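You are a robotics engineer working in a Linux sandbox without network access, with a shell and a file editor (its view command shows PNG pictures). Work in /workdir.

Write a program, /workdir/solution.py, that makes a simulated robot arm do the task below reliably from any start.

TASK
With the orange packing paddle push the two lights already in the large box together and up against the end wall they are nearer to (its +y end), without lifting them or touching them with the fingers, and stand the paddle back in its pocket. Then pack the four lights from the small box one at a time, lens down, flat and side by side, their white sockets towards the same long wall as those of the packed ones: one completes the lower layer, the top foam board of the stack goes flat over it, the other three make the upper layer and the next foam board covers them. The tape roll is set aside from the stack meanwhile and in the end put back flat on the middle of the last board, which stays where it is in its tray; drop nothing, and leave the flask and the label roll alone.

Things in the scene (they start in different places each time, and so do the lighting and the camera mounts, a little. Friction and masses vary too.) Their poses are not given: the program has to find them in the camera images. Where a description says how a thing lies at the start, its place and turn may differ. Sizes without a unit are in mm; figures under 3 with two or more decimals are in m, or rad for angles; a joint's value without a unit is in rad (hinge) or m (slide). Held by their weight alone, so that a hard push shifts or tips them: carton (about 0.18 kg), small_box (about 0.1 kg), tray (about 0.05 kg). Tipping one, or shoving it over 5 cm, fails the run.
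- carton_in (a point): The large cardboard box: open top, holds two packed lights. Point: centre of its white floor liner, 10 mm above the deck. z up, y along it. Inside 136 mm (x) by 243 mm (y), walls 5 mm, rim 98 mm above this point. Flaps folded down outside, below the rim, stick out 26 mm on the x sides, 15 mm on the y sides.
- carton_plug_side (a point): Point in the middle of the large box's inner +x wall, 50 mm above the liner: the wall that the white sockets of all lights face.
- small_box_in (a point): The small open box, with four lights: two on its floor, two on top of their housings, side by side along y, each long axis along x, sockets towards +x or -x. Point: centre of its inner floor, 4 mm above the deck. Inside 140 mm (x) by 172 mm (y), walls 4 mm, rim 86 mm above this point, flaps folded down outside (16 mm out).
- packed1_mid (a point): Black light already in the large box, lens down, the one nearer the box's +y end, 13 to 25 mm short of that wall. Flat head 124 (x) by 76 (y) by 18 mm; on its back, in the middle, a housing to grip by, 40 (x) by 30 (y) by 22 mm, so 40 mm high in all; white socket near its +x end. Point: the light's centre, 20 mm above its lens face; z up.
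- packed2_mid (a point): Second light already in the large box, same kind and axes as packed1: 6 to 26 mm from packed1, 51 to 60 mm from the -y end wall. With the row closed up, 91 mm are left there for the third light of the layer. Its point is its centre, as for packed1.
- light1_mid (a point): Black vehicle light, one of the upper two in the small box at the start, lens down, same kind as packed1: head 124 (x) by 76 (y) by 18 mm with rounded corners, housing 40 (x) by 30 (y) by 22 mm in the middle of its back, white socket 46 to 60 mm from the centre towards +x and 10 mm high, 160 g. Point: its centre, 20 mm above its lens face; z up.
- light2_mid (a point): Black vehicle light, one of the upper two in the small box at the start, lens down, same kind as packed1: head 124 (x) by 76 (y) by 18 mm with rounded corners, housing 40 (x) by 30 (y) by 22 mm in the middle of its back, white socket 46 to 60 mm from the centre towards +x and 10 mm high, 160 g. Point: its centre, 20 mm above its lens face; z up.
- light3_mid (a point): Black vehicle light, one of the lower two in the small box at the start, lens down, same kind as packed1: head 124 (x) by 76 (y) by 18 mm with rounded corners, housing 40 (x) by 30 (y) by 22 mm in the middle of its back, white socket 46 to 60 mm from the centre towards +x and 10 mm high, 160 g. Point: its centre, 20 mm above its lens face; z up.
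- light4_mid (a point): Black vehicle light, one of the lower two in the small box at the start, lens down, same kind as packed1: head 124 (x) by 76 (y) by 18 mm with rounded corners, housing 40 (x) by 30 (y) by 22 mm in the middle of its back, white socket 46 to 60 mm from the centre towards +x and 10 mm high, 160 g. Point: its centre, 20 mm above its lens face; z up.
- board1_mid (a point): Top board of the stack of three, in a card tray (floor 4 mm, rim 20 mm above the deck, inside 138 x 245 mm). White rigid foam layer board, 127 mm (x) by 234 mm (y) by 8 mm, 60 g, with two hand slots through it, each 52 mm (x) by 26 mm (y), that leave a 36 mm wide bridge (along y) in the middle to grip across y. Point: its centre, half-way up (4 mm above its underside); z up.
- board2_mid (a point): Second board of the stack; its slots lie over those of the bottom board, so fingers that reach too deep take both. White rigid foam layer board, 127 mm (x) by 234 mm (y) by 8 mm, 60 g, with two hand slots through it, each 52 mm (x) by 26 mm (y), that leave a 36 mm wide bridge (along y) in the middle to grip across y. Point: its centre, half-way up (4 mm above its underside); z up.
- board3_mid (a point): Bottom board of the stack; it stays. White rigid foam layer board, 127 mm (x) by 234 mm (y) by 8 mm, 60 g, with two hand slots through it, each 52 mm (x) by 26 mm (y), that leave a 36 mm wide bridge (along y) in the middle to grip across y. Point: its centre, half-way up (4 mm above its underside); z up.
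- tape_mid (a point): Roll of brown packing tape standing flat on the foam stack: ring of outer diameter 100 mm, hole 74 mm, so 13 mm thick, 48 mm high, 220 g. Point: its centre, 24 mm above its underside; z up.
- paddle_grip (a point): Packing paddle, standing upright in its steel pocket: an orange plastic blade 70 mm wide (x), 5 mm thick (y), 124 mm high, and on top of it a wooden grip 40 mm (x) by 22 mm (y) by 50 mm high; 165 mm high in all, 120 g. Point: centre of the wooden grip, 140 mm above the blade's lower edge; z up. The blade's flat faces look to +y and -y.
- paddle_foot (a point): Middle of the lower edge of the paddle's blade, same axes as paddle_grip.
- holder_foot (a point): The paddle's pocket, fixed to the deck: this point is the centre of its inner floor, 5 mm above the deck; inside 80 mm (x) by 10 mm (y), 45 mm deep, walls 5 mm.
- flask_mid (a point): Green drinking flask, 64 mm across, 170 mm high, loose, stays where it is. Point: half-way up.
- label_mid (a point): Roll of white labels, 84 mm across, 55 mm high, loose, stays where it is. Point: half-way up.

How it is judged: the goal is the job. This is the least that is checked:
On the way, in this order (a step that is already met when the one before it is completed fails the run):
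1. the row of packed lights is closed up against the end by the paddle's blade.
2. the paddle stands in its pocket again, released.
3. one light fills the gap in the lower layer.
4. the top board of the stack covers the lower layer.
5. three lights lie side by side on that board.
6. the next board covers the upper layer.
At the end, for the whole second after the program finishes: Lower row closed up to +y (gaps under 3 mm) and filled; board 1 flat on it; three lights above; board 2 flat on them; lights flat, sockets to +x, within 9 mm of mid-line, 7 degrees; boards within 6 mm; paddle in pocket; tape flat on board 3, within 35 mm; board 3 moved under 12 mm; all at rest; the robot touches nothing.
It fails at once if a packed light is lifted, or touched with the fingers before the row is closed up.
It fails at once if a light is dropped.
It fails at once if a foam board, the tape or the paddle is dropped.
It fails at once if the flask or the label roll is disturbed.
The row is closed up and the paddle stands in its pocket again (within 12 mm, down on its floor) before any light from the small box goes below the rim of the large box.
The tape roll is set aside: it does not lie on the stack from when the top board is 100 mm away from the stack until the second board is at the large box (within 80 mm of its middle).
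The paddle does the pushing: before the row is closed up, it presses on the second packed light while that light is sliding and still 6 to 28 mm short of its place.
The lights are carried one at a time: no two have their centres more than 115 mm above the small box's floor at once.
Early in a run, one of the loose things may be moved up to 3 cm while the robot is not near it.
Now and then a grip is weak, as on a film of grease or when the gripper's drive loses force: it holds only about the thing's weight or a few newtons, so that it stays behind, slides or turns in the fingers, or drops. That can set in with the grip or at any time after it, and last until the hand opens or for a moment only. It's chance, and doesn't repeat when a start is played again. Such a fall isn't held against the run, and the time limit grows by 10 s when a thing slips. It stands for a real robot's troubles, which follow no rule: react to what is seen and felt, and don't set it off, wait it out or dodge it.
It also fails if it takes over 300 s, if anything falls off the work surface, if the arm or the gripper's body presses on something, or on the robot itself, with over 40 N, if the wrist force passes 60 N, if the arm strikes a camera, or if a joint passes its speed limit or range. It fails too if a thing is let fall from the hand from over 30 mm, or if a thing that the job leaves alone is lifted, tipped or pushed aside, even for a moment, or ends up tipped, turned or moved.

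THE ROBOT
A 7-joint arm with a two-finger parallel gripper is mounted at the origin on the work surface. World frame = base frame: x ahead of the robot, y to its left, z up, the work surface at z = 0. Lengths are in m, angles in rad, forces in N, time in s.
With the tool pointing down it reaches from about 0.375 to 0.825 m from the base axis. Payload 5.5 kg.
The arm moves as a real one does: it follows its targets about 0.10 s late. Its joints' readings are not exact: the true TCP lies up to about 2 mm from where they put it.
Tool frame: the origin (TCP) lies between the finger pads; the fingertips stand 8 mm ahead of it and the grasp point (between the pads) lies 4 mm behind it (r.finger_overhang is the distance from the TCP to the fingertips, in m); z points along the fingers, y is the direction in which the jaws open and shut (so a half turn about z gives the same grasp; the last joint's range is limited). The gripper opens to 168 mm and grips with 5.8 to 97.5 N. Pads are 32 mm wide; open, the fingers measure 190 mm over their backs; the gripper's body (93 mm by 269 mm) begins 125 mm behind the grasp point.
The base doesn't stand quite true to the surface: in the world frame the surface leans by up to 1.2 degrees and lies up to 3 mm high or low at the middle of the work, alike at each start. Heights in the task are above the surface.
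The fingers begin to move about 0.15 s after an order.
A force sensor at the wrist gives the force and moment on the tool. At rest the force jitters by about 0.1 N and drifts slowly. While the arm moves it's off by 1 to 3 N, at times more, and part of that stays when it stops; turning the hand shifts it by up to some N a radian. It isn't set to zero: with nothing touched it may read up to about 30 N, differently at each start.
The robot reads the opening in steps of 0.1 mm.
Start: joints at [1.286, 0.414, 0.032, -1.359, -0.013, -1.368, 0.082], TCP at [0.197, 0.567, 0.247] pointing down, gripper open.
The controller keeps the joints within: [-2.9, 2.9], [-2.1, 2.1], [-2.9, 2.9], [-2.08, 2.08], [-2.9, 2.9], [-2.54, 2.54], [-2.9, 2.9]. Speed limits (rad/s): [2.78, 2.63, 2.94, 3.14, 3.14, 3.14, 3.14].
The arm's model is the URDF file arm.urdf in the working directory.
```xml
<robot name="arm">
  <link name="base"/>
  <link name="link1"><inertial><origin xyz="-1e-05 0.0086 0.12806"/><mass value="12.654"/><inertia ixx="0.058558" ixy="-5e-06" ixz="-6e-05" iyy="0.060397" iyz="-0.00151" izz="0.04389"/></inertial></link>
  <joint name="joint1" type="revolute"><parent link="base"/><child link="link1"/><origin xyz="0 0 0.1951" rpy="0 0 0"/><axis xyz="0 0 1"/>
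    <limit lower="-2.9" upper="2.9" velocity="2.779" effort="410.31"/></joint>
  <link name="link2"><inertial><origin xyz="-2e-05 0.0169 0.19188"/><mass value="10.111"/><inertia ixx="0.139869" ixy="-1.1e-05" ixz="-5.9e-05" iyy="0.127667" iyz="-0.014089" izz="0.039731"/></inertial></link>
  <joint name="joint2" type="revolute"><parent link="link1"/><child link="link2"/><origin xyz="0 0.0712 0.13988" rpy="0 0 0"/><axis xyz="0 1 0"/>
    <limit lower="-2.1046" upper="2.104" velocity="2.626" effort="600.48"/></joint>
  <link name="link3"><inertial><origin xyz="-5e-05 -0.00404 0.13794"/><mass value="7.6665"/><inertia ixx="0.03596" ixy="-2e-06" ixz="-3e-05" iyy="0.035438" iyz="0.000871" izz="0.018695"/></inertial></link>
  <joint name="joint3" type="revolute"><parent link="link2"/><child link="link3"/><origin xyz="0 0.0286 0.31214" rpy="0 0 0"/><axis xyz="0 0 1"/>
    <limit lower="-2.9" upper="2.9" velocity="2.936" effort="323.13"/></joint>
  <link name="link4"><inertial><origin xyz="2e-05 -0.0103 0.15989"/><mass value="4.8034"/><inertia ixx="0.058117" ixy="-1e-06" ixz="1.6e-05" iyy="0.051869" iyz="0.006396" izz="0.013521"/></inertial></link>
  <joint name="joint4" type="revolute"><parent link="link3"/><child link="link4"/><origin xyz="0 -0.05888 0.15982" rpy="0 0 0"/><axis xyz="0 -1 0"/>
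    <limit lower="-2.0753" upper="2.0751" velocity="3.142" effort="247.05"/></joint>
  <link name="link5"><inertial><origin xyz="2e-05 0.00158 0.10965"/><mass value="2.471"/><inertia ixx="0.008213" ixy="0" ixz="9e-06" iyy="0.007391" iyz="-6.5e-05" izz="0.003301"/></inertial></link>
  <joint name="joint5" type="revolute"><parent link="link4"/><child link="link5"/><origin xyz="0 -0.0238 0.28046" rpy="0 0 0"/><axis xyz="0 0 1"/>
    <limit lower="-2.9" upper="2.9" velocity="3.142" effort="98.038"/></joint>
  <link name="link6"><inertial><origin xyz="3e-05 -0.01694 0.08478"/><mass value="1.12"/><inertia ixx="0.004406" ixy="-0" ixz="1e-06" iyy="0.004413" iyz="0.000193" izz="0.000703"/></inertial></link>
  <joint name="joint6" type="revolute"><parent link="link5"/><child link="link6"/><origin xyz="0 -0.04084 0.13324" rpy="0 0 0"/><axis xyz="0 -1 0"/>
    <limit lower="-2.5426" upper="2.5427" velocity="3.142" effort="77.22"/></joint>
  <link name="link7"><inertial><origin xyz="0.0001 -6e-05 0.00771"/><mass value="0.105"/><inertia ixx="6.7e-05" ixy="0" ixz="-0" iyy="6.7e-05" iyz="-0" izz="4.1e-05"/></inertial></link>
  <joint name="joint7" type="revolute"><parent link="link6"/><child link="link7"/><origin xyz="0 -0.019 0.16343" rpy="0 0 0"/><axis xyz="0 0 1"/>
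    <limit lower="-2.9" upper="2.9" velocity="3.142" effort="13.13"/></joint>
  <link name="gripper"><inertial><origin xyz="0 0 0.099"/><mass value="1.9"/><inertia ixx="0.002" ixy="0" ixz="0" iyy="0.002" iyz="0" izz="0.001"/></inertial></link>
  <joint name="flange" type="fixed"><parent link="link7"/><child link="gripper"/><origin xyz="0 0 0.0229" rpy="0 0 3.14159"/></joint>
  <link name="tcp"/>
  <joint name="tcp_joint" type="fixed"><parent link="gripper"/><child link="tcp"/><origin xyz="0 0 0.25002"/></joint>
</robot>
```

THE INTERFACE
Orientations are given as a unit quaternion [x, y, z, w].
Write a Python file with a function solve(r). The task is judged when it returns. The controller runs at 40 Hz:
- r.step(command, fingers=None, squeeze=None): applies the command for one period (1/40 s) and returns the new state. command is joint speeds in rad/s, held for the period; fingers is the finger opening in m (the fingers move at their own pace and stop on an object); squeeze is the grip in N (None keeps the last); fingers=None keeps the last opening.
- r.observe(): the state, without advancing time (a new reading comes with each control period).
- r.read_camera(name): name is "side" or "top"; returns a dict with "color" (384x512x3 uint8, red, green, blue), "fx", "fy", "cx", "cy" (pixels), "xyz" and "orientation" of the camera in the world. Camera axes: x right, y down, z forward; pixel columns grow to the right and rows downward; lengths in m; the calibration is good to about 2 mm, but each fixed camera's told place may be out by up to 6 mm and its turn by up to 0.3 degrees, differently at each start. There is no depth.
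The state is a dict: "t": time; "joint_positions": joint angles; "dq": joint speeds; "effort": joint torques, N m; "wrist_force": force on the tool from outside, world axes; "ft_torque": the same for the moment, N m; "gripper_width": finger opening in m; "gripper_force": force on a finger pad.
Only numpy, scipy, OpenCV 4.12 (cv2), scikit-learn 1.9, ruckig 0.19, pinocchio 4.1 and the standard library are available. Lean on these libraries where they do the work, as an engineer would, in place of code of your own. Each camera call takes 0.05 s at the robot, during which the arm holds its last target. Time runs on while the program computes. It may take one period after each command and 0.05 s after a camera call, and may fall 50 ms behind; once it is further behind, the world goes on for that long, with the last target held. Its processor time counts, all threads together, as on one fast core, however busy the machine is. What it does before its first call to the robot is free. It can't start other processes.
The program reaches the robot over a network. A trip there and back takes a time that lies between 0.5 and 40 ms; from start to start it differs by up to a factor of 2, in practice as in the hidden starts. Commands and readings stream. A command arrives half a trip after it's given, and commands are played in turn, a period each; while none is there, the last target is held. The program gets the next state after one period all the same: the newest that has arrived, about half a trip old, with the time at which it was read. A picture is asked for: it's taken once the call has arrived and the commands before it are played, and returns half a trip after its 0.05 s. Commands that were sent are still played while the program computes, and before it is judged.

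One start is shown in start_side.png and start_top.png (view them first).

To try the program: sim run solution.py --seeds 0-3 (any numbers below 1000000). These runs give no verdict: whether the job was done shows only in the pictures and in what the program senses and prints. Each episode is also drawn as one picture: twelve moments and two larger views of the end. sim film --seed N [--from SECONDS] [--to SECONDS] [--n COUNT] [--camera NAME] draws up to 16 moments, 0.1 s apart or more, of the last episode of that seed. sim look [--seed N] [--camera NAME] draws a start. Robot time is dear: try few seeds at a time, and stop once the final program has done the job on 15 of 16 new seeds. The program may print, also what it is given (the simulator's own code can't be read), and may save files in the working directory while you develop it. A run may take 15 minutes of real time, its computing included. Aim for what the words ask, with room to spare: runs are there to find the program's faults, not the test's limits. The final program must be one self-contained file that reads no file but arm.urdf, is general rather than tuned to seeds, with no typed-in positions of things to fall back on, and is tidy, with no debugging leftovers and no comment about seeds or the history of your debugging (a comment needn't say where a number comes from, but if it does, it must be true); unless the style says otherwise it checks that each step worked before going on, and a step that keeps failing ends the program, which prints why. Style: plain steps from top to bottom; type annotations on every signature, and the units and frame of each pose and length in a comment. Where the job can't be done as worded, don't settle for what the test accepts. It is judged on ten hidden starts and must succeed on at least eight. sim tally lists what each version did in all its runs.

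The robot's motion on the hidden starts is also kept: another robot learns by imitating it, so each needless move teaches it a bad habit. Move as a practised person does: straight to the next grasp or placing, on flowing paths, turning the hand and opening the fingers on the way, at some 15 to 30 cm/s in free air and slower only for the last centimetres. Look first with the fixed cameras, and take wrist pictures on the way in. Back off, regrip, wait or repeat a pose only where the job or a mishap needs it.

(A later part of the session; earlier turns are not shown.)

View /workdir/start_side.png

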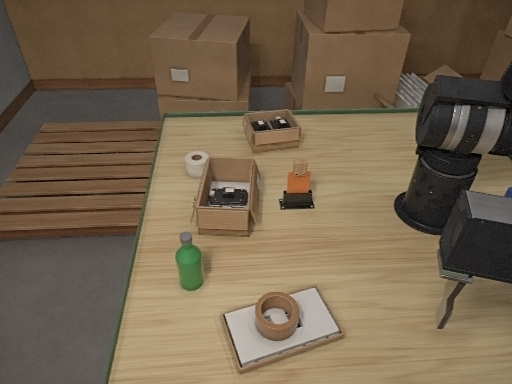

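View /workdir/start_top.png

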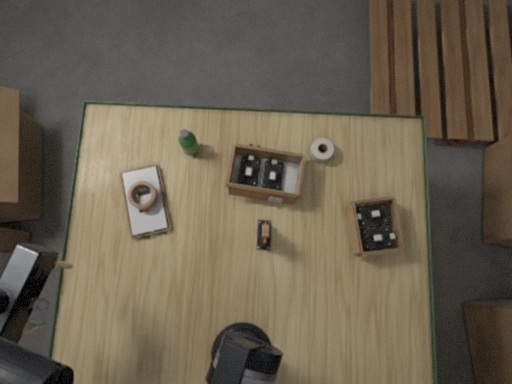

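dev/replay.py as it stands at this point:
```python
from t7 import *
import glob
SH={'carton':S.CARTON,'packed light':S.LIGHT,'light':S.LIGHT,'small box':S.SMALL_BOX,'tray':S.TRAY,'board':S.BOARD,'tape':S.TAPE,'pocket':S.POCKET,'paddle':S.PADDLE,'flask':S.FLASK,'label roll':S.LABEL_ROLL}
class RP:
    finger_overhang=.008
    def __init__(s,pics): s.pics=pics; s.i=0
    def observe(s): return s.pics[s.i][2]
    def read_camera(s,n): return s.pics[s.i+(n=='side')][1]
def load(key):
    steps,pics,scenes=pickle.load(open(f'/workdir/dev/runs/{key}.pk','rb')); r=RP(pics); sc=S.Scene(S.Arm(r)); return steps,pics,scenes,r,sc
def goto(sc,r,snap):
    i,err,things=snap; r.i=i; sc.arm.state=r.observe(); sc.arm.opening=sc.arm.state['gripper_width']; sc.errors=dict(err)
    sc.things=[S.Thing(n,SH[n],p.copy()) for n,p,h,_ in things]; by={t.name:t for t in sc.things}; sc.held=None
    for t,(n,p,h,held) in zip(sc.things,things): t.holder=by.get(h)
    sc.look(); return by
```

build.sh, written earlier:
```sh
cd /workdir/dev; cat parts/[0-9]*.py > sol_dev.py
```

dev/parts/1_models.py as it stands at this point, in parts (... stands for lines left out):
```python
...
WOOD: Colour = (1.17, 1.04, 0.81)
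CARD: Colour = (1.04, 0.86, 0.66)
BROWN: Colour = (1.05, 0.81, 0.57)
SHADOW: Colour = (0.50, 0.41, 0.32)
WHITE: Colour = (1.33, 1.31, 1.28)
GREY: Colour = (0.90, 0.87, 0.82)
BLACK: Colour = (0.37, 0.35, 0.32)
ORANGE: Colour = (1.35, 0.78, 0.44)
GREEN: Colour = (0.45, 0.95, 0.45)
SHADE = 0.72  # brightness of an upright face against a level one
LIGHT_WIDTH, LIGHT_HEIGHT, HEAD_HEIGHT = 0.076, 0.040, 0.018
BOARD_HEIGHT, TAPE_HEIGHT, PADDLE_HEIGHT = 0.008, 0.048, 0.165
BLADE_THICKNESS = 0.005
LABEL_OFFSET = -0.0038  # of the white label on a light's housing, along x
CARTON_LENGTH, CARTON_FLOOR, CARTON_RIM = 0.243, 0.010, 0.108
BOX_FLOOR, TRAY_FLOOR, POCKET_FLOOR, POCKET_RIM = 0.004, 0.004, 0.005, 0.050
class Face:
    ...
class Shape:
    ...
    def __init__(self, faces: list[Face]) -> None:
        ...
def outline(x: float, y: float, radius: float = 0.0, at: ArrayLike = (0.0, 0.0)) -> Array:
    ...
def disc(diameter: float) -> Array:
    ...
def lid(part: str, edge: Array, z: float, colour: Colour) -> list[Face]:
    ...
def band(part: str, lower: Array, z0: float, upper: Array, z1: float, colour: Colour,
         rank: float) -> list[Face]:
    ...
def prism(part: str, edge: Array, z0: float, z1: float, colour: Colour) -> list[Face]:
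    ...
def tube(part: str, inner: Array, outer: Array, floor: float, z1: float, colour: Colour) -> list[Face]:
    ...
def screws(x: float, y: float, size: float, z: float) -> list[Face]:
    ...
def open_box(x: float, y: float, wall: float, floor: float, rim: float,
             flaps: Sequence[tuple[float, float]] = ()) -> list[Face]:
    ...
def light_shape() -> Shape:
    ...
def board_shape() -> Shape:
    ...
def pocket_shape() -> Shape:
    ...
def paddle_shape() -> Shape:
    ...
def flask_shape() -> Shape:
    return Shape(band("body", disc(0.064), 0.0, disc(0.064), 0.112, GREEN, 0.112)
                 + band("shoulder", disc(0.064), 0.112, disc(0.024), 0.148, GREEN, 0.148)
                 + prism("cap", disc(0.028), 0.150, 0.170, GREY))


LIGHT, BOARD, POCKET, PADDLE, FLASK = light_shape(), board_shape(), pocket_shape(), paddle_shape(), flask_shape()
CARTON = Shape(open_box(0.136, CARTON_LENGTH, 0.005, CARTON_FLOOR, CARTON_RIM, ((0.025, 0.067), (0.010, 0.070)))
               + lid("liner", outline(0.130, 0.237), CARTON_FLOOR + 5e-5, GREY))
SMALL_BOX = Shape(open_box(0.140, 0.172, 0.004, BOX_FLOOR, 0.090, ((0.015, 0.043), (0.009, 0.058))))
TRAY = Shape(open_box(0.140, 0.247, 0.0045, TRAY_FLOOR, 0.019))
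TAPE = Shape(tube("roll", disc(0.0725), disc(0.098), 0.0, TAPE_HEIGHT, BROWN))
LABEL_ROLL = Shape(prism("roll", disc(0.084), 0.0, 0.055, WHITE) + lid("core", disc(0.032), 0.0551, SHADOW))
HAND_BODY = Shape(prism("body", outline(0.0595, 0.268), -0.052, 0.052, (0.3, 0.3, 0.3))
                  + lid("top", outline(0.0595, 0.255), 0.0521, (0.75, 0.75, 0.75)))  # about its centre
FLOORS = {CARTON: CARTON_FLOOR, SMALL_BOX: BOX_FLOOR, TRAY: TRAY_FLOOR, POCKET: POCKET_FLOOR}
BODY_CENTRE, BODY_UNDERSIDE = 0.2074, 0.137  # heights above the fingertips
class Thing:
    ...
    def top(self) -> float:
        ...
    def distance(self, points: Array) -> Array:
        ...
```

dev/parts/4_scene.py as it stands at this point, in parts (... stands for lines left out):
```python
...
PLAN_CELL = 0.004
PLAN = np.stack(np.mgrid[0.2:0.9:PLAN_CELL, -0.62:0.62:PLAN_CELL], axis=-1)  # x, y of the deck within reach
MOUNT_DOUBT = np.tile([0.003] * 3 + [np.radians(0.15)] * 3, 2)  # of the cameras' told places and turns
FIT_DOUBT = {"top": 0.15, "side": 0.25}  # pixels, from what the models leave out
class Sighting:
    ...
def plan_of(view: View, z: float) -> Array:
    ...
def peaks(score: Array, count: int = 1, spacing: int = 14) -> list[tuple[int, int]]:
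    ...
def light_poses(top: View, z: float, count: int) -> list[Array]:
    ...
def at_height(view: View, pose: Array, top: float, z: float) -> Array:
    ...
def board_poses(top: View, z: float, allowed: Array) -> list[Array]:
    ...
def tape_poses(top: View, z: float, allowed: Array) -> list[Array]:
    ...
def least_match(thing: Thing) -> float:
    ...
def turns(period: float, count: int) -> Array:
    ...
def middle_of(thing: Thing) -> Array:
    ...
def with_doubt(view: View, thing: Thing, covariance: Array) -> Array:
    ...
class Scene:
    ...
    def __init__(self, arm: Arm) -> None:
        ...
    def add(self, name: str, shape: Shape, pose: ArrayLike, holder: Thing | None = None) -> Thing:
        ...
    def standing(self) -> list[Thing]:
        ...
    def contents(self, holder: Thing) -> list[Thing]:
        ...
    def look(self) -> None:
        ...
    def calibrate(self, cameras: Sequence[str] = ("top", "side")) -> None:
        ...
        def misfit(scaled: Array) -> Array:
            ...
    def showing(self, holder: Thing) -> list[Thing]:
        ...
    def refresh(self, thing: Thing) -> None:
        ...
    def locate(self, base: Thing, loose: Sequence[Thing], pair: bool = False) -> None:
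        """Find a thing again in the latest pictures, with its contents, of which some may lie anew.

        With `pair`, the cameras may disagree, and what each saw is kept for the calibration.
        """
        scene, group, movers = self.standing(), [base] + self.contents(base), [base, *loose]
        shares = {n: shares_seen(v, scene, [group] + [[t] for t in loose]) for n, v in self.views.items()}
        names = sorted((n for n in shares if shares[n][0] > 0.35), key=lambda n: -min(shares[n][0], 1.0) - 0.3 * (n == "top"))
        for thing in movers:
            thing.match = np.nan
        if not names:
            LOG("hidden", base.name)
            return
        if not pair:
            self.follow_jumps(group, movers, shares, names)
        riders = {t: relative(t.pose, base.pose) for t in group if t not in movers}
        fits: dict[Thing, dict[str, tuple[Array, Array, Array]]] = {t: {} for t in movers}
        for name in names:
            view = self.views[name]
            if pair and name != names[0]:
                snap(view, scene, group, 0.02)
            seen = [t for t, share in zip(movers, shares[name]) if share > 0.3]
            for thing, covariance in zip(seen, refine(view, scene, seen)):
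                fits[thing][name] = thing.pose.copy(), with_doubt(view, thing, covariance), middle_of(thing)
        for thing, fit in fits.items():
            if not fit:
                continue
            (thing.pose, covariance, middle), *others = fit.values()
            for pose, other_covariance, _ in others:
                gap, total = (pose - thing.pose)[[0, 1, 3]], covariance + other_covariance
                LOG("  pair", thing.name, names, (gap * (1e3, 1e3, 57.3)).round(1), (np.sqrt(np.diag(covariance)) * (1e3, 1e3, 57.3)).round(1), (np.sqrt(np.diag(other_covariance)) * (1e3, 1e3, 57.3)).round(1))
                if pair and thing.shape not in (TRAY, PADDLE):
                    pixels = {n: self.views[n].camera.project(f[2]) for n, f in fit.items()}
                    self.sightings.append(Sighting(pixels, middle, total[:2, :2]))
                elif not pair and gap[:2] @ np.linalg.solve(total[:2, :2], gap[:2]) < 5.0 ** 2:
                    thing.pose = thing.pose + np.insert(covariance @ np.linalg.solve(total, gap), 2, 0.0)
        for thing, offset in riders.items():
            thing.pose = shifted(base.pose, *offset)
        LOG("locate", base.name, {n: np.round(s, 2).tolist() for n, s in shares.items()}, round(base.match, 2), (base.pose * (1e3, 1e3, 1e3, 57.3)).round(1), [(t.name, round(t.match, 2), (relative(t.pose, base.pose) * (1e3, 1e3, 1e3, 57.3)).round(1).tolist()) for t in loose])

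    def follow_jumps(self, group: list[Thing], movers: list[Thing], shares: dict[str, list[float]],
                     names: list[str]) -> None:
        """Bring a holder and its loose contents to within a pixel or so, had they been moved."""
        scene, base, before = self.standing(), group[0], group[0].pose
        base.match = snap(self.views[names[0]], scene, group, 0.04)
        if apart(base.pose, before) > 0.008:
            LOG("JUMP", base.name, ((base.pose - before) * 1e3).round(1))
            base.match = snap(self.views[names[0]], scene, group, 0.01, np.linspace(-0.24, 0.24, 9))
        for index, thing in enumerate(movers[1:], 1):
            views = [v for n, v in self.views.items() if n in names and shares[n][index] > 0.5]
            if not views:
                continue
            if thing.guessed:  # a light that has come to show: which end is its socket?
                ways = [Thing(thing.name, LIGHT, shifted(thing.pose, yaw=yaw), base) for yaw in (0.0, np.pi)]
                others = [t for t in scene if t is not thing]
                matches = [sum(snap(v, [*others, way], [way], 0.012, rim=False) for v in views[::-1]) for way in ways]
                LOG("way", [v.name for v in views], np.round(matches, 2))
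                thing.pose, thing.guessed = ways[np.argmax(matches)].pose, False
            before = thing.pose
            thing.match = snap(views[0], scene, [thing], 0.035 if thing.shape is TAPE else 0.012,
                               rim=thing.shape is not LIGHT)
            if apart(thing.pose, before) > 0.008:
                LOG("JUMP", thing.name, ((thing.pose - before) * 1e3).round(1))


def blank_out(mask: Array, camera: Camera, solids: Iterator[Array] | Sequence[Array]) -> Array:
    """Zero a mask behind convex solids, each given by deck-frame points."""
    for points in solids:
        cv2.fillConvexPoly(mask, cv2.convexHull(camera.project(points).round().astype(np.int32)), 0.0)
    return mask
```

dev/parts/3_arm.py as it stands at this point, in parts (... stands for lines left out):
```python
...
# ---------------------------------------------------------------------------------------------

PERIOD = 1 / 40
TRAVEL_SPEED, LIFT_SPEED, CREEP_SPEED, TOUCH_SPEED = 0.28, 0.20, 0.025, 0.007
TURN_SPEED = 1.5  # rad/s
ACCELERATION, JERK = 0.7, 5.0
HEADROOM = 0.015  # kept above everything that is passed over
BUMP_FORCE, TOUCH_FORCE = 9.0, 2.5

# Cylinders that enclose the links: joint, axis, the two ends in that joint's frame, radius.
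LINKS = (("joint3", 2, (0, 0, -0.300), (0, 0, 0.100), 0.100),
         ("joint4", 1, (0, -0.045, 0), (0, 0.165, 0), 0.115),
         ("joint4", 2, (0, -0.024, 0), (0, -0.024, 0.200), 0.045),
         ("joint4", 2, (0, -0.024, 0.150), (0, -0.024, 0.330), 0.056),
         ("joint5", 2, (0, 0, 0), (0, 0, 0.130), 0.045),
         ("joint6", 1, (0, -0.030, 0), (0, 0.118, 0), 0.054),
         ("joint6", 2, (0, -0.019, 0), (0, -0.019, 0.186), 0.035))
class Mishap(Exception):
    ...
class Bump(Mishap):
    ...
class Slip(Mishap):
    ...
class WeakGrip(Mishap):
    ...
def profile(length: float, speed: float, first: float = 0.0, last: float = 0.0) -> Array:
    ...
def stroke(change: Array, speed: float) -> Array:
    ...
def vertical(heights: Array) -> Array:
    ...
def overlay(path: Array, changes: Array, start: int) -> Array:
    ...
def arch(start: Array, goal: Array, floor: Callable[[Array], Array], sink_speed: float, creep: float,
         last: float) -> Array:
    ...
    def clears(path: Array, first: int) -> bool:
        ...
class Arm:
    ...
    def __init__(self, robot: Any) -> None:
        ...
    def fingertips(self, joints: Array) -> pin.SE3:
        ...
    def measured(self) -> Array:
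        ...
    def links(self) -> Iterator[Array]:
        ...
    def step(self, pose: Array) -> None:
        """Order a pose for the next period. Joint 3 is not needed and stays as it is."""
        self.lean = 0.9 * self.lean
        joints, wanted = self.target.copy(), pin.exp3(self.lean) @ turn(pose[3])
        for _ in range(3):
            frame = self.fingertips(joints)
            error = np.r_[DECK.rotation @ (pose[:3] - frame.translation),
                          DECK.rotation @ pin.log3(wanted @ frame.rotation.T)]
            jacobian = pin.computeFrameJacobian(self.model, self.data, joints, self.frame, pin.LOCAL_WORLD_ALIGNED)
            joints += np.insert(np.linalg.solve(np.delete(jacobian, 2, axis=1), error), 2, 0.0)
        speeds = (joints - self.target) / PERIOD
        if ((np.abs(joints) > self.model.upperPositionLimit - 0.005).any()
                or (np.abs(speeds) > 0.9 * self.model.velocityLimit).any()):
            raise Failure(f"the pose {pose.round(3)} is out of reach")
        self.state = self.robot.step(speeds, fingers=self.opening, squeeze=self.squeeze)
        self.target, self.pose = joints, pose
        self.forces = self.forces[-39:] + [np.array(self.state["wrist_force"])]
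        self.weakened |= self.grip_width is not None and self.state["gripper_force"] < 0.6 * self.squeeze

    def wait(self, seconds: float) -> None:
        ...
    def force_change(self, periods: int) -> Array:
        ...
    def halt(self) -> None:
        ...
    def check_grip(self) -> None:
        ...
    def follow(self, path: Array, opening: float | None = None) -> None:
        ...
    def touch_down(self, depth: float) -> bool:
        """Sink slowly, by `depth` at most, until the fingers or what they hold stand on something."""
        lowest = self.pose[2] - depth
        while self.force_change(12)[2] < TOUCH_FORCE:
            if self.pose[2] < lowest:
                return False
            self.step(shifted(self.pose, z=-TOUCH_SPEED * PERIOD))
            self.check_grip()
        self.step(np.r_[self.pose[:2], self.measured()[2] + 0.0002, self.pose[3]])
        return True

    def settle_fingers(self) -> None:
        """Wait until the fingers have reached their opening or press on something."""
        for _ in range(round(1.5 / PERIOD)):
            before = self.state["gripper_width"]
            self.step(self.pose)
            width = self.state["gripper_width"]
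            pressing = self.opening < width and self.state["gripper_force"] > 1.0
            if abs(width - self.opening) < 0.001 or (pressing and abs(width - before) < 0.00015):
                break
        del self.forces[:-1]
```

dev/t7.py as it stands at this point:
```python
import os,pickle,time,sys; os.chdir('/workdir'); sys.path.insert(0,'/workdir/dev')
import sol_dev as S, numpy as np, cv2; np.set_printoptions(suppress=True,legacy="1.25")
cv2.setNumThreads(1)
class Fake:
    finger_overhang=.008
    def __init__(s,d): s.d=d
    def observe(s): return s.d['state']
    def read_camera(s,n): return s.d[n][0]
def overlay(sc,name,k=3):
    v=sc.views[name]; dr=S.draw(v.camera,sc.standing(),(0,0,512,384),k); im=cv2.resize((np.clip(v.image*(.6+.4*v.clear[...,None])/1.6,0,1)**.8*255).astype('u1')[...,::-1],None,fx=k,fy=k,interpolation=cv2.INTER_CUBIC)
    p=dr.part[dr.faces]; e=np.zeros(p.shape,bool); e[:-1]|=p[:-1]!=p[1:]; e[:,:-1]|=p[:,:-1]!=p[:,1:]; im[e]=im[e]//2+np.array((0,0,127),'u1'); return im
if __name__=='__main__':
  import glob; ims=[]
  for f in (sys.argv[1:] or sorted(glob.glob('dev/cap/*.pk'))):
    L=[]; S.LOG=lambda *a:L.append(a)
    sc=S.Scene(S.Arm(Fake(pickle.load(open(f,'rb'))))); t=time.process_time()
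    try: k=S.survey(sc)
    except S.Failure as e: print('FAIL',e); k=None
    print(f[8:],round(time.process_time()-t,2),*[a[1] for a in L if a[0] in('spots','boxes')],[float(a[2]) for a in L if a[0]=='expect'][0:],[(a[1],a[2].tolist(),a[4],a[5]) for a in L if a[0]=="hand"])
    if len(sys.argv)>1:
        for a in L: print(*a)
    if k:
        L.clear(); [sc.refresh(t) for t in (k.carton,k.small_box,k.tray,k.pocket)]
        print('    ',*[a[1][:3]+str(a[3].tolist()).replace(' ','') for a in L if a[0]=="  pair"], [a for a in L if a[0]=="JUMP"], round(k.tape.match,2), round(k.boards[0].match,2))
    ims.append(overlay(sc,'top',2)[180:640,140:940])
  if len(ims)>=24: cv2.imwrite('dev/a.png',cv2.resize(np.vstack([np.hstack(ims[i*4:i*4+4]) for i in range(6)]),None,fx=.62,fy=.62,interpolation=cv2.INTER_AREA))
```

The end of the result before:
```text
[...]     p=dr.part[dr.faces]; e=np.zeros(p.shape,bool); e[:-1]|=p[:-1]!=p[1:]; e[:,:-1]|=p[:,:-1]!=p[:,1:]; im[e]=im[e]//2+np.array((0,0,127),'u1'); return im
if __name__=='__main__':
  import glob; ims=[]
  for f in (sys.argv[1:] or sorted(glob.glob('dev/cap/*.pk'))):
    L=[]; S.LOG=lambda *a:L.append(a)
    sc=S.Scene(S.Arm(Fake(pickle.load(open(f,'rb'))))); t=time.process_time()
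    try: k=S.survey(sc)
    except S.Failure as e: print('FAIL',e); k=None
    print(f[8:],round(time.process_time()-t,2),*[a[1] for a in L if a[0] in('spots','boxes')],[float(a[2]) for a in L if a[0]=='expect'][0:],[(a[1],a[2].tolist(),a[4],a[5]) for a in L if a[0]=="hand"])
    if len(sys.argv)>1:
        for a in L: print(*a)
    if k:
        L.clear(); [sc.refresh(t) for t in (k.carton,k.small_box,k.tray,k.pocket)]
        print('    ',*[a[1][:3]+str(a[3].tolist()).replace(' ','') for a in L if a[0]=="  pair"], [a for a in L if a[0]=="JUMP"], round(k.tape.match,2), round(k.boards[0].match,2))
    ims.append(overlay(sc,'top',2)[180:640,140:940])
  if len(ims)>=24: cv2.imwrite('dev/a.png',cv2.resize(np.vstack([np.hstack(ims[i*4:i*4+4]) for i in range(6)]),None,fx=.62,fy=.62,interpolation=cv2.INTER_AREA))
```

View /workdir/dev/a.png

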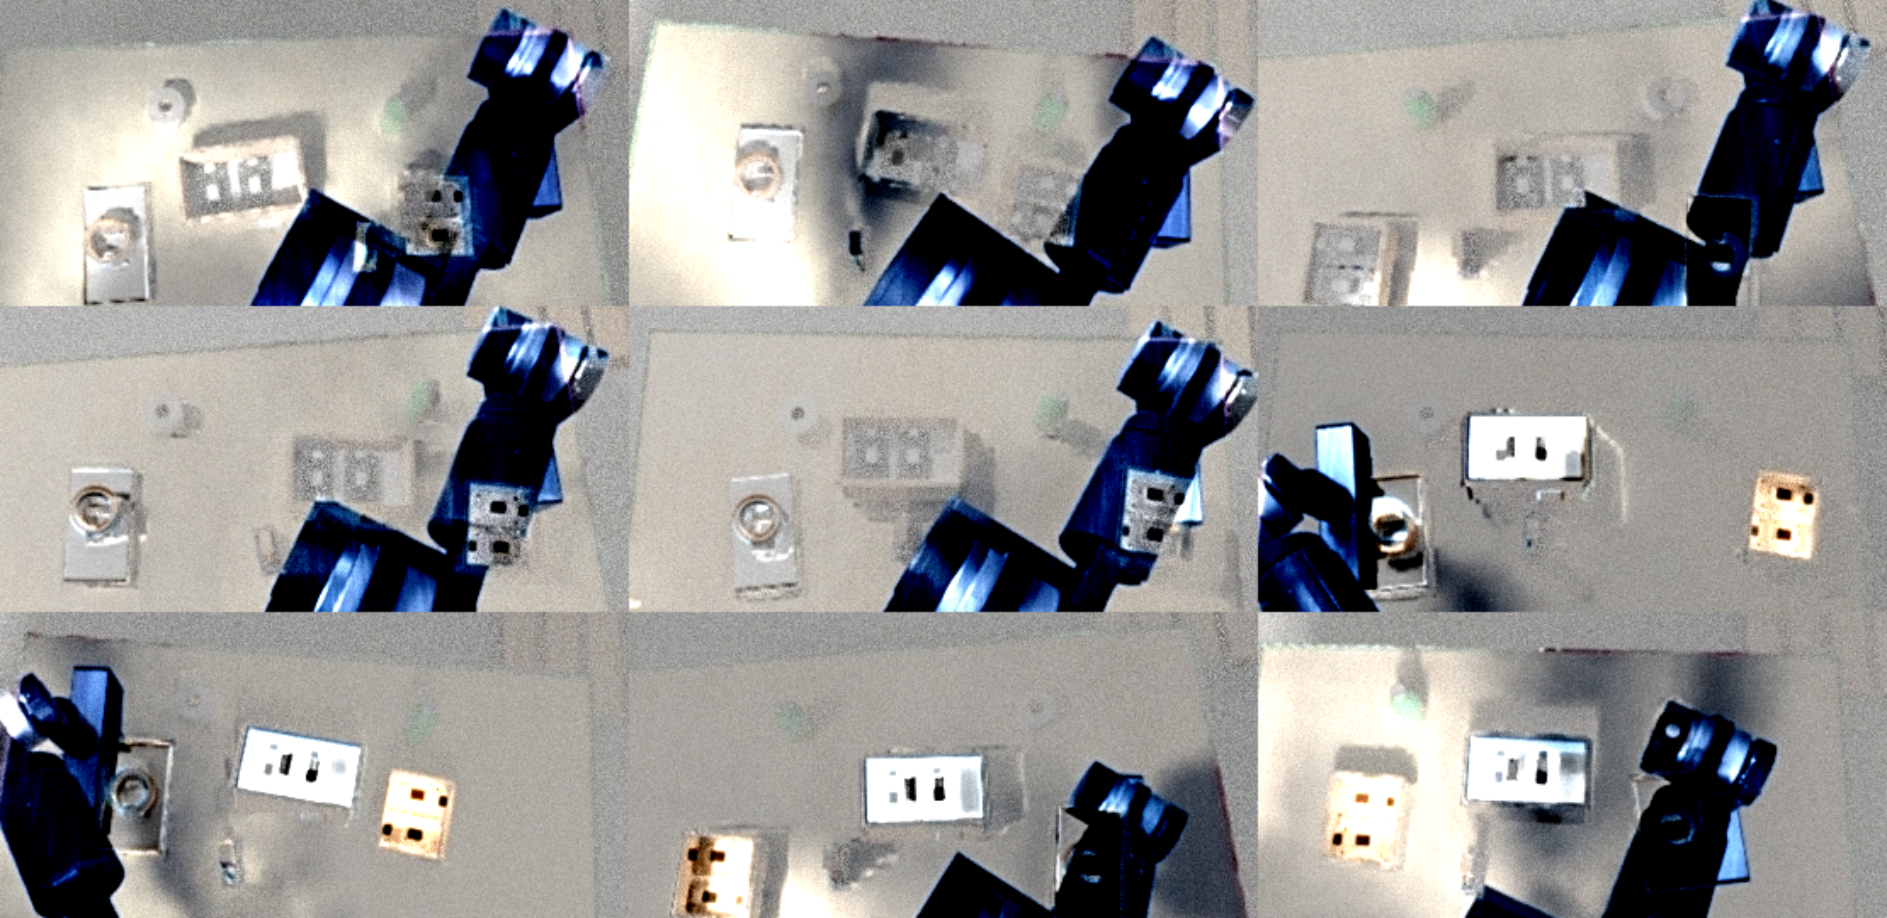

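```bash
cd /workdir; export OMP_NUM_THREADS=1; cat > dev/c2.py <<'E'
from replay import *
for key in (28773,26430,27308,30027):
    steps,pics,scenes,r,sc=load(key); print(key)
    err=scenes[-1][1]
    for i,e,things in scenes:
        by=goto(sc,r,(i,err,things)); tray=by['tray']
        sh=sc.showing(tray); v=sc.views['top']
        share=S.shares_seen(v,sc.standing(),[[tray]+sc.contents(tray)])[0]
        if share<.9: continue
        S.snap(v,sc.standing(),[tray]+sc.contents(tray),.01)
        for t in sh: S.snap(v,sc.standing(),[t],.01)
        S.refine(v,sc.standing(),[tray]+sh,12)
        print('  %.1f'%pics[i][2]['t'],*[(t.name,(t.pose*(1e3,1e3,1e3,57.3)).round(1).tolist()) for t in [tray]+sh])
E
cd dev; python3 c2.py
```

```text
28773
  0.0 ('tray', [435.7, 358.4, 0.0, 96.9]) ('board', [435.7, 360.2, 20.0, 96.9]) ('tape', [451.0, 361.7, 28.0, -10.3])
  4.6 ('tray', [433.5, 358.1, 0.0, 97.9]) ('board', [435.7, 360.4, 20.0, 97.2]) ('tape', [452.0, 361.8, 28.0, -15.0])
  14.2 ('tray', [434.9, 358.7, 0.0, 97.7]) ('board', [436.6, 360.6, 20.0, 97.2]) ('tape', [455.4, 362.5, 28.0, -10.7])
  18.5 ('tray', [435.2, 358.1, 0.0, 96.9]) ('board', [437.1, 360.3, 20.0, 96.9]) ('tape', [456.9, 362.6, 28.0, -6.7])
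  30.4 ('tray', [436.6, 358.8, 0.0, 97.1]) ('board', [438.4, 360.5, 20.0, 96.9])
  42.4 ('tray', [435.2, 358.1, 0.0, 96.7]) ('board', [436.8, 359.4, 12.0, 96.8])
  45.6 ('tray', [435.3, 358.5, 0.0, 96.7]) ('board', [436.4, 359.2, 12.0, 96.8])
  55.1 ('tray', [435.5, 358.3, 0.0, 96.7]) ('board', [435.1, 359.0, 12.0, 96.7])
  64.4 ('tray', [436.8, 358.3, 0.0, 96.7]) ('board', [433.3, 358.9, 12.0, 96.7])
  81.1 ('tray', [436.4, 356.8, 0.0, 97.1]) ('board', [434.3, 361.2, 4.0, 96.8]) ('tape', [438.6, 357.6, 12.0, 87.9])
26430
  0.0 ('tray', [540.6, 350.6, 0.0, 91.8]) ('board', [533.9, 351.6, 20.0, 90.7]) ('tape', [537.6, 359.0, 28.0, -13.6])
  10.0 ('tray', [538.5, 353.1, 0.0, 90.2]) ('board', [536.8, 351.4, 20.0, 91.2]) ('tape', [539.9, 358.7, 28.0, -10.4])
  18.3 ('tray', [541.3, 349.9, 0.0, 91.4]) ('board', [534.1, 350.8, 20.0, 91.2]) ('tape', [542.4, 358.0, 28.0, -9.1])
  29.6 ('tray', [538.1, 349.3, 0.0, 91.8]) ('board', [538.1, 351.6, 20.0, 91.9])
  40.0 ('tray', [535.3, 349.3, 0.0, 91.8]) ('board', [538.6, 350.6, 12.0, 91.7])
  47.6 ('tray', [535.7, 348.9, 0.0, 91.7]) ('board', [538.8, 350.8, 12.0, 91.6])
  51.9 ('tray', [532.8, 351.2, 0.0, 91.3]) ('board', [538.6, 350.4, 12.0, 91.9])
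  55.2 ('tray', [535.5, 349.1, 0.0, 91.7]) ('board', [538.7, 350.8, 12.0, 91.5])
  67.5 ('tray', [534.9, 348.4, 0.0, 91.3]) ('board', [534.6, 347.4, 4.0, 92.0])
  71.3 ('tray', [538.7, 353.3, 0.0, 92.1]) ('board', [536.0, 347.8, 4.0, 91.7]) ('tape', [546.0, 348.8, 12.0, 80.8])
27308
  0.0 ('tray', [367.6, -347.6, 0.0, 81.2]) ('board', [366.1, -346.2, 20.0, 80.4]) ('tape', [359.2, -341.3, 28.0, -19.1])
  4.0 ('tray', [367.6, -347.7, 0.0, 81.3]) ('board', [365.2, -346.7, 20.0, 80.2]) ('tape', [358.1, -340.6, 28.0, -36.8])
  10.0 ('tray', [366.7, -347.2, 0.0, 81.1]) ('board', [364.3, -346.5, 20.0, 80.1]) ('tape', [357.2, -342.0, 28.0, -15.0])
  14.5 ('tray', [366.6, -347.6, 0.0, 81.3]) ('board', [363.5, -346.9, 20.0, 80.0]) ('tape', [356.3, -340.6, 28.0, -20.3])
  17.8 ('tray', [366.1, -348.8, 0.0, 81.3]) ('board', [363.3, -345.9, 20.0, 79.9]) ('tape', [355.6, -340.0, 28.0, -44.8])
  22.8 ('tray', [366.3, -348.3, 0.0, 80.7]) ('board', [362.3, -346.0, 20.0, 80.0]) ('tape', [355.2, -341.3, 28.0, 63.5])
  37.4 ('tray', [367.1, -347.3, 0.0, 80.7]) ('board', [363.5, -347.8, 12.0, 80.2])
  41.4 ('tray', [366.9, -347.9, 0.0, 81.0]) ('board', [363.7, -348.1, 12.0, 80.2])
  45.8 ('tray', [367.3, -346.9, 0.0, 80.8]) ('board', [364.3, -348.1, 12.0, 80.3])
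  49.4 ('tray', [367.6, -347.6, 0.0, 81.1]) ('board', [364.7, -348.3, 12.0, 80.1])
  54.0 ('tray', [367.6, -347.1, 0.0, 80.7]) ('board', [365.5, -348.2, 12.0, 80.4])
  58.0 ('tray', [367.6, -348.2, 0.0, 81.0]) ('board', [365.7, -348.4, 12.0, 80.2])
  63.1 ('tray', [367.9, -348.1, 0.0, 80.8]) ('board', [366.7, -348.7, 12.0, 80.4])
  70.2 ('tray', [366.7, -343.9, 0.0, 81.1]) ('board', [367.2, -346.6, 4.0, 80.2])
  80.2 ('tray', [368.1, -346.1, 0.0, 80.6]) ('board', [367.5, -345.7, 4.0, 80.3]) ('tape', [370.3, -318.1, 12.0, 60.0])
30027
  0.0 ('tray', [488.0, -273.9, 0.0, 97.2]) ('board', [489.1, -271.8, 20.0, 97.1]) ('tape', [491.9, -274.0, 28.0, 8.2])
  4.2 ('tray', [488.9, -273.6, 0.0, 97.1]) ('board', [490.1, -271.2, 20.0, 96.9]) ('tape', [492.6, -273.8, 28.0, 2.8])
  10.2 ('tray', [489.7, -273.4, 0.0, 97.1]) ('board', [491.3, -270.9, 20.0, 96.8]) ('tape', [493.9, -273.6, 28.0, 7.8])
  14.3 ('tray', [490.2, -273.1, 0.0, 96.9]) ('board', [491.9, -271.1, 20.0, 96.9]) ('tape', [494.1, -273.4, 28.0, 6.2])
  17.8 ('tray', [490.2, -273.0, 0.0, 96.9]) ('board', [492.6, -271.0, 20.0, 96.9]) ('tape', [494.6, -273.3, 28.0, 3.5])
  22.4 ('tray', [490.2, -272.6, 0.0, 96.8]) ('board', [493.1, -271.1, 20.0, 96.9]) ('tape', [495.9, -273.3, 28.0, 94.7])
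  35.6 ('tray', [487.3, -271.0, 0.0, 97.0]) ('board', [490.5, -272.2, 12.0, 97.1])
  39.2 ('tray', [487.1, -271.0, 0.0, 96.9]) ('board', [490.3, -272.2, 12.0, 97.1])
  43.0 ('tray', [486.6, -270.6, 0.0, 96.9]) ('board', [489.9, -272.3, 12.0, 97.1])
  46.4 ('tray', [486.7, -271.0, 0.0, 96.9]) ('board', [489.7, -272.4, 12.0, 97.1])
  50.7 ('tray', [486.6, -271.1, 0.0, 97.0]) ('board', [489.2, -272.4, 12.0, 97.1])
  54.3 ('tray', [486.4, -271.4, 0.0, 96.9]) ('board', [489.0, -272.5, 12.0, 97.1])
  58.5 ('tray', [486.2, -271.4, 0.0, 97.0]) ('board', [488.6, -272.5, 12.0, 97.1])
  62.3 ('tray', [485.8, -271.4, 0.0, 97.0]) ('board', [488.2, -272.5, 12.0, 97.2])
  67.0 ('tray', [485.2, -271.1, 0.0, 97.2]) ('board', [487.6, -272.5, 12.0, 97.2])
  73.8 ('tray', [486.3, -270.1, 0.0, 97.0]) ('board', [490.9, -272.1, 4.0, 96.9])
```

```bash
cd /workdir/dev; export OMP_NUM_THREADS=1; cat > c3.py <<'E'
from replay import *
ims=[]
for key,t0,name in ((27308,70.16,'tape'),(28773,77.41,'tape'),(26430,67.52,'tape'),(30027,73.81,'tape'),(27308,80.2,'small box'),(30027,58.48,'small box')):
    steps,pics,scenes,r,sc=load(key)
    k=min(range(len(scenes)),key=lambda k:abs(pics[scenes[k][0]][2]['t']-t0))
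    by=goto(sc,r,(scenes[k][0],scenes[k][1],scenes[k][2])); t=by[name]
    if name=='tape': t.pose=[p for n,p,h,_ in scenes[k-1][2] if n=='tape'][0].copy()
    col=[]
    for n,v in sc.views.items():
        c=v.camera.project(t.pose[:3]+(0,0,.03)).astype(int); w=(c[0]-40,c[1]-40,c[0]+40,c[1]+40)
        im=np.pad(v.image*(.6+.4*v.clear[...,None]),((60,60),(60,60),(0,0)))[w[1]+60:w[3]+60,w[0]+60:w[2]+60]
        d=S.draw(v.camera,sc.standing(),w,2); m=d.colour[d.faces]
        col+=[cv2.resize(im,(320,320),interpolation=cv2.INTER_CUBIC),cv2.resize(m,(320,320))]
    ims.append(np.vstack(col))
cv2.imwrite('a.png' if 0 else '/workdir/dev/a.png',(np.clip(np.hstack(ims)/1.5,0,1)*255).astype('u1')[...,::-1])
E
python3 c3.py
```

View /workdir/dev/a.png

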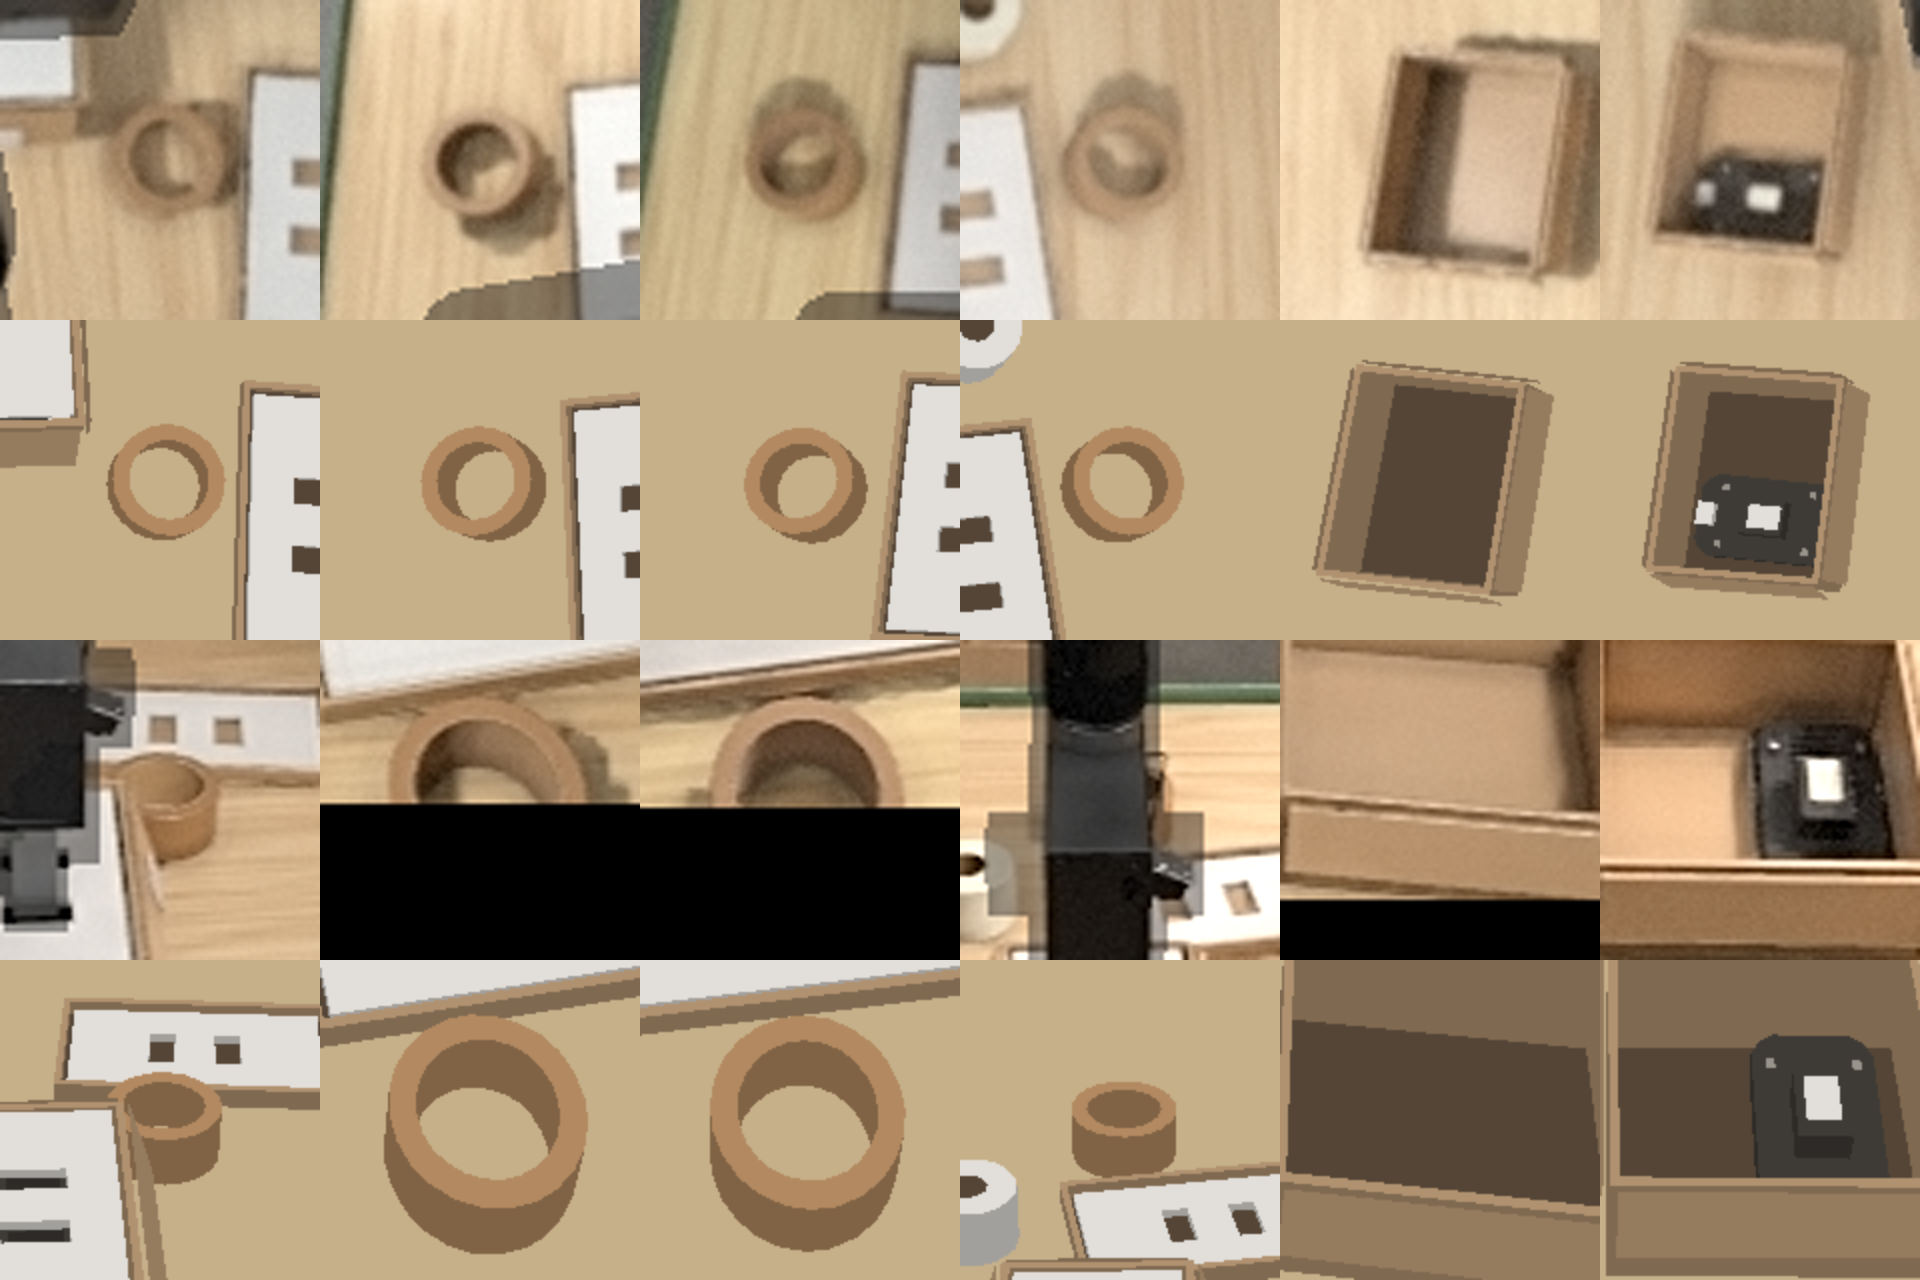

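```bash
cd /workdir/dev; export OMP_NUM_THREADS=1; python3 - <<'E'
import re
def sub(f,a,b,n=1):
    s=open(f).read(); assert s.count(a)>=1,(f,a); open(f,'w').write(s.replace(a,b) if n==0 else s.replace(a,b,n))
m='parts/1_models.py'
sub(m,'''SMALL_BOX = Shape(open_box(0.140, 0.172, 0.004, BOX_FLOOR, 0.090, ((0.015, 0.043), (0.009, 0.058))))''',
'''SMALL_BOX = Shape(open_box(0.140, 0.172, 0.004, BOX_FLOOR, 0.090, ((0.015, 0.043), (0.009, 0.058)))
                  + lid("bottom", outline(0.138, 0.170), BOX_FLOOR + 5e-5, (0.88, 0.73, 0.56)))''')
s='parts/4_scene.py'
a=open(s).read(); i=a.index('    def follow_jumps'); j=a.index('def blank_out')
a=a[:i]+'''    def follow(self, group: list[Thing], views: list[View], reach: float) -> None:
        """Bring things to within a pixel or so of where they are. Only a clear jump is believed."""
        scene, first, before = self.standing(), group[0], [t.pose for t in group]
        rim = first.shape is not LIGHT

        def support(poses: list[Array]) -> float:
            for thing, pose in zip(group, poses):
                thing.pose = pose
            return float(np.mean([snap(view, scene, group, 0.002, rim=rim) for view in views[::-1]]))

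        first.match = snap(views[0], scene, group, reach, rim=rim)
        if apart(first.pose, before[0]) > 0.008:
            snap(views[0], scene, group, 0.01, np.linspace(-0.24, 0.24, 9), rim)
            after = [t.pose for t in group]
            LOG("JUMP", first.name, ((first.pose - before[0]) * 1e3).round(1), round(support(before), 2), round(support(after), 2))
            first.match = support(after if support(after) > support(before) + 0.05 else before)

    def turn_right_way(self, light: Thing, views: list[View]) -> None:
        """Decide which end of a light that has come to show is its socket."""
        ways = [Thing(light.name, LIGHT, shifted(light.pose, yaw=yaw), light.holder) for yaw in (0.0, np.pi)]
        others = [t for t in self.standing() if t is not light]
        matches = [sum(snap(v, [*others, way], [way], 0.012, rim=False) for v in views[::-1]) for way in ways]
        LOG("way", [v.name for v in views], np.round(matches, 2))
        light.pose, light.guessed = ways[np.argmax(matches)].pose, False


'''+a[j:]
a=a.replace('''            self.follow_jumps(group, movers, shares, names)
''','''            self.follow(group, [self.views[n] for n in names], 0.04)
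            for index, thing in enumerate(loose, 1):
                views = [self.views[n] for n in names if shares[n][index] > 0.5]
                if views and thing.guessed:
                    self.turn_right_way(thing, views)
                if views:
                    self.follow([thing], views, 0.035 if thing.shape is TAPE else 0.012)
''')
open(s,'w').write(a)
r='parts/3_arm.py'
sub(r,'''        self.step(np.r_[self.pose[:2], self.measured()[2] + 0.0002, self.pose[3]])
''','''        self.unload()
''')
sub(r,'''    def settle_fingers''','''    def unload(self) -> None:
        """Stop pressing down. The joints stick, so the order has to be a little above the hand."""
        self.step(np.r_[self.pose[:2], self.measured()[2] + 0.0012, self.pose[3]])

    def settle_fingers''')
sub(r,'''        """Order a pose for the next period. Joint 3 is not needed and stays as it is."""''',
'''        """Order a pose for the next period.

        Joint 3 is not needed and stays as it is. Where the elbow can fold no further, the hand leans.
        """''')
sub(r,'''        for _ in range(3):
            frame''','''        free, weights = [0, 1, 3, 4, 5, 6], np.repeat([1.0, 0.01], 3)
        for _ in range(4):
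            frame''')
sub(r,'''            joints += np.insert(np.linalg.solve(np.delete(jacobian, 2, axis=1), error), 2, 0.0)
''','''            joints[free] += np.linalg.lstsq(weights[:, None] * jacobian[:, free], weights * error)[0]
            if joints[3] < ELBOW_LIMIT:
                joints[3], free = ELBOW_LIMIT, [0, 1, 4, 5, 6]
''')
sub(r,'''        if ((np.abs(joints) > self.model.upperPositionLimit - 0.005).any()
''','''        if ((np.abs(joints) > self.model.upperPositionLimit - 0.005).any() or np.linalg.norm(error[3:]) > 0.15
''')
sub(r,'''BUMP_FORCE, TOUCH_FORCE = 9.0, 2.5
''','''BUMP_FORCE, TOUCH_FORCE = 9.0, 2.5
ELBOW_LIMIT = -2.06  # joint 4 stops a little short of its range
''')
E
sh build.sh; cat > c4.py <<'E'
from t7 import *
import glob
class R(Fake):
    def step(s,c,**k):
        s.d['state']['joint_positions']=np.array(s.d['state']['joint_positions'])+np.array(c)/40; return s.d['state']
r=R(pickle.load(open('dev/cap/'+sorted(os.listdir('dev/cap'))[0],'rb'))); a=S.Arm(r)
for z in (.0265,.018,.123):
  for rad in (.47,.45,.44,.43,.42,.41,.39):
    g=np.array([rad*np.cos(.9),rad*np.sin(.9),z,1.5])
    t=time.process_time(); P=a.pose+S.stroke(g-a.pose,.1)
    try:
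        for p in P: a.step(p)
    except S.Failure as e: print(e)
    f=a.fingertips(a.target); print(z,rad,a.target[3].round(3),((a.measured()-g)*1e3).round(2),np.degrees(np.arccos(f.rotation[2,2])).round(2),round((time.process_time()-t)/len(P)*1e3,2))
S.LOG=lambda *a:None
for f in sorted(glob.glob('dev/cap/*.pk')):
    sc=S.Scene(S.Arm(Fake(pickle.load(open(f,'rb'))))); k=S.survey(sc)
    print(f[8:],[round(float(np.hypot(*t.pose[:2])),3) for t in sc.contents(k.small_box)[:2]+[k.boards[0],k.tape,k.paddle,k.carton]])
E
python3 c4.py
```

```text
0.0265 0.47 -1.98 [-0. -0. -0. -0.] nan 0.29
0.0265 0.45 -2.032 [ 0.  0.  0. -0.] 0.0 0.33
0.0265 0.44 -2.057 [-0. -0. -0. -0.] 0.0 0.29
0.0265 0.43 -2.06 [0.  0.  0.  0.1] 1.12 0.28
0.0265 0.42 -2.06 [0.01 0.01 0.   0.43] 2.39 0.28
0.0265 0.41 -2.06 [0.01 0.01 0.   1.02] 3.66 0.29
0.0265 0.39 -2.06 [0.02 0.02 0.01 2.99] 6.25 0.28
0.018 0.47 -1.987 [-0.  0. -0. -0.] 0.0 0.25
0.018 0.45 -2.039 [ 0.  0.  0. -0.] 0.0 0.23
0.018 0.44 -2.06 [0. 0. 0. 0.] 0.21 0.26
0.018 0.43 -2.06 [0.   0.   0.   0.16] 1.46 0.28
0.018 0.42 -2.06 [0.01 0.01 0.   0.57] 2.73 0.29
0.018 0.41 -2.06 [0.01 0.01 0.   1.22] 4.0 0.29
0.018 0.39 -2.06 [0.02 0.02 0.01 3.33] 6.59 0.28
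0.123 0.47 -1.879 [ 0.  0. -0.  0.] 0.0 0.31
0.123 0.45 -1.929 [0. 0. 0. 0.] 0.0 0.36
0.123 0.44 -1.953 [-0. -0.  0.  0.] 0.0 0.35
0.123 0.43 -1.977 [0. 0. 0. 0.] 0.0 0.32
0.123 0.42 -2.001 [ 0. -0.  0. -0.] 0.0 0.29
0.123 0.41 -2.024 [0. 0. 0. 0.] 0.0 0.28
0.123 0.39 -2.06 [0.   0.   0.   0.02] 0.57 0.33
s0.pk [0.518, 0.587, 0.582, 0.586, 0.442, 0.563]
s1.pk [0.566, 0.491, 0.699, 0.715, 0.42, 0.636]
s10.pk [0.593, 0.642, 0.551, 0.554, 0.442, 0.591]
s11.pk [0.55, 0.496, 0.539, 0.558, 0.427, 0.571]
s12.pk [0.707, 0.631, 0.594, 0.615, 0.452, 0.628]
s13.pk [0.651, 0.576, 0.607, 0.624, 0.435, 0.627]
s14.pk [0.663, 0.588, 0.626, 0.63, 0.447, 0.621]
s15.pk [0.594, 0.65, 0.55, 0.54, 0.435, 0.565]
s16.pk [0.622, 0.568, 0.546, 0.555, 0.423, 0.619]
s17.pk [0.605, 0.674, 0.625, 0.641, 0.433, 0.59]
s18.pk [0.596, 0.663, 0.601, 0.586, 0.421, 0.589]
s19.pk [0.438, 0.511, 0.55, 0.568, 0.428, 0.61]
s2.pk [0.705, 0.637, 0.566, 0.579, 0.436, 0.611]
s20.pk [0.642, 0.569, 0.626, 0.627, 0.427, 0.646]
s21.pk [0.655, 0.603, 0.557, 0.579, 0.448, 0.595]
s22.pk [0.545, 0.62, 0.627, 0.628, 0.43, 0.639]
s23.pk [0.548, 0.622, 0.649, 0.651, 0.42, 0.622]
s3.pk [0.644, 0.576, 0.664, 0.673, 0.434, 0.586]
s4.pk [0.625, 0.545, 0.639, 0.645, 0.423, 0.606]
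s5.pk [0.616, 0.567, 0.505, 0.496, 0.452, 0.546]
s6.pk [0.657, 0.709, 0.544, 0.545, 0.472, 0.645]
s7.pk [0.586, 0.656, 0.56, 0.564, 0.421, 0.6]
s8.pk [0.67, 0.598, 0.556, 0.575, 0.431, 0.636]
s9.pk [0.663, 0.603, 0.486, 0.505, 0.425, 0.636]
/workdir/dev/c4.py:14: RuntimeWarning: invalid value encountered in arccos
  f=a.fingertips(a.target); print(z,rad,a.target[3].round(3),((a.measured()-g)*1e3).round(2),np.degrees(np.arccos(f.rotation[2,2])).round(2),round((time.process_time()-t)/len(P)*1e3,2))
```

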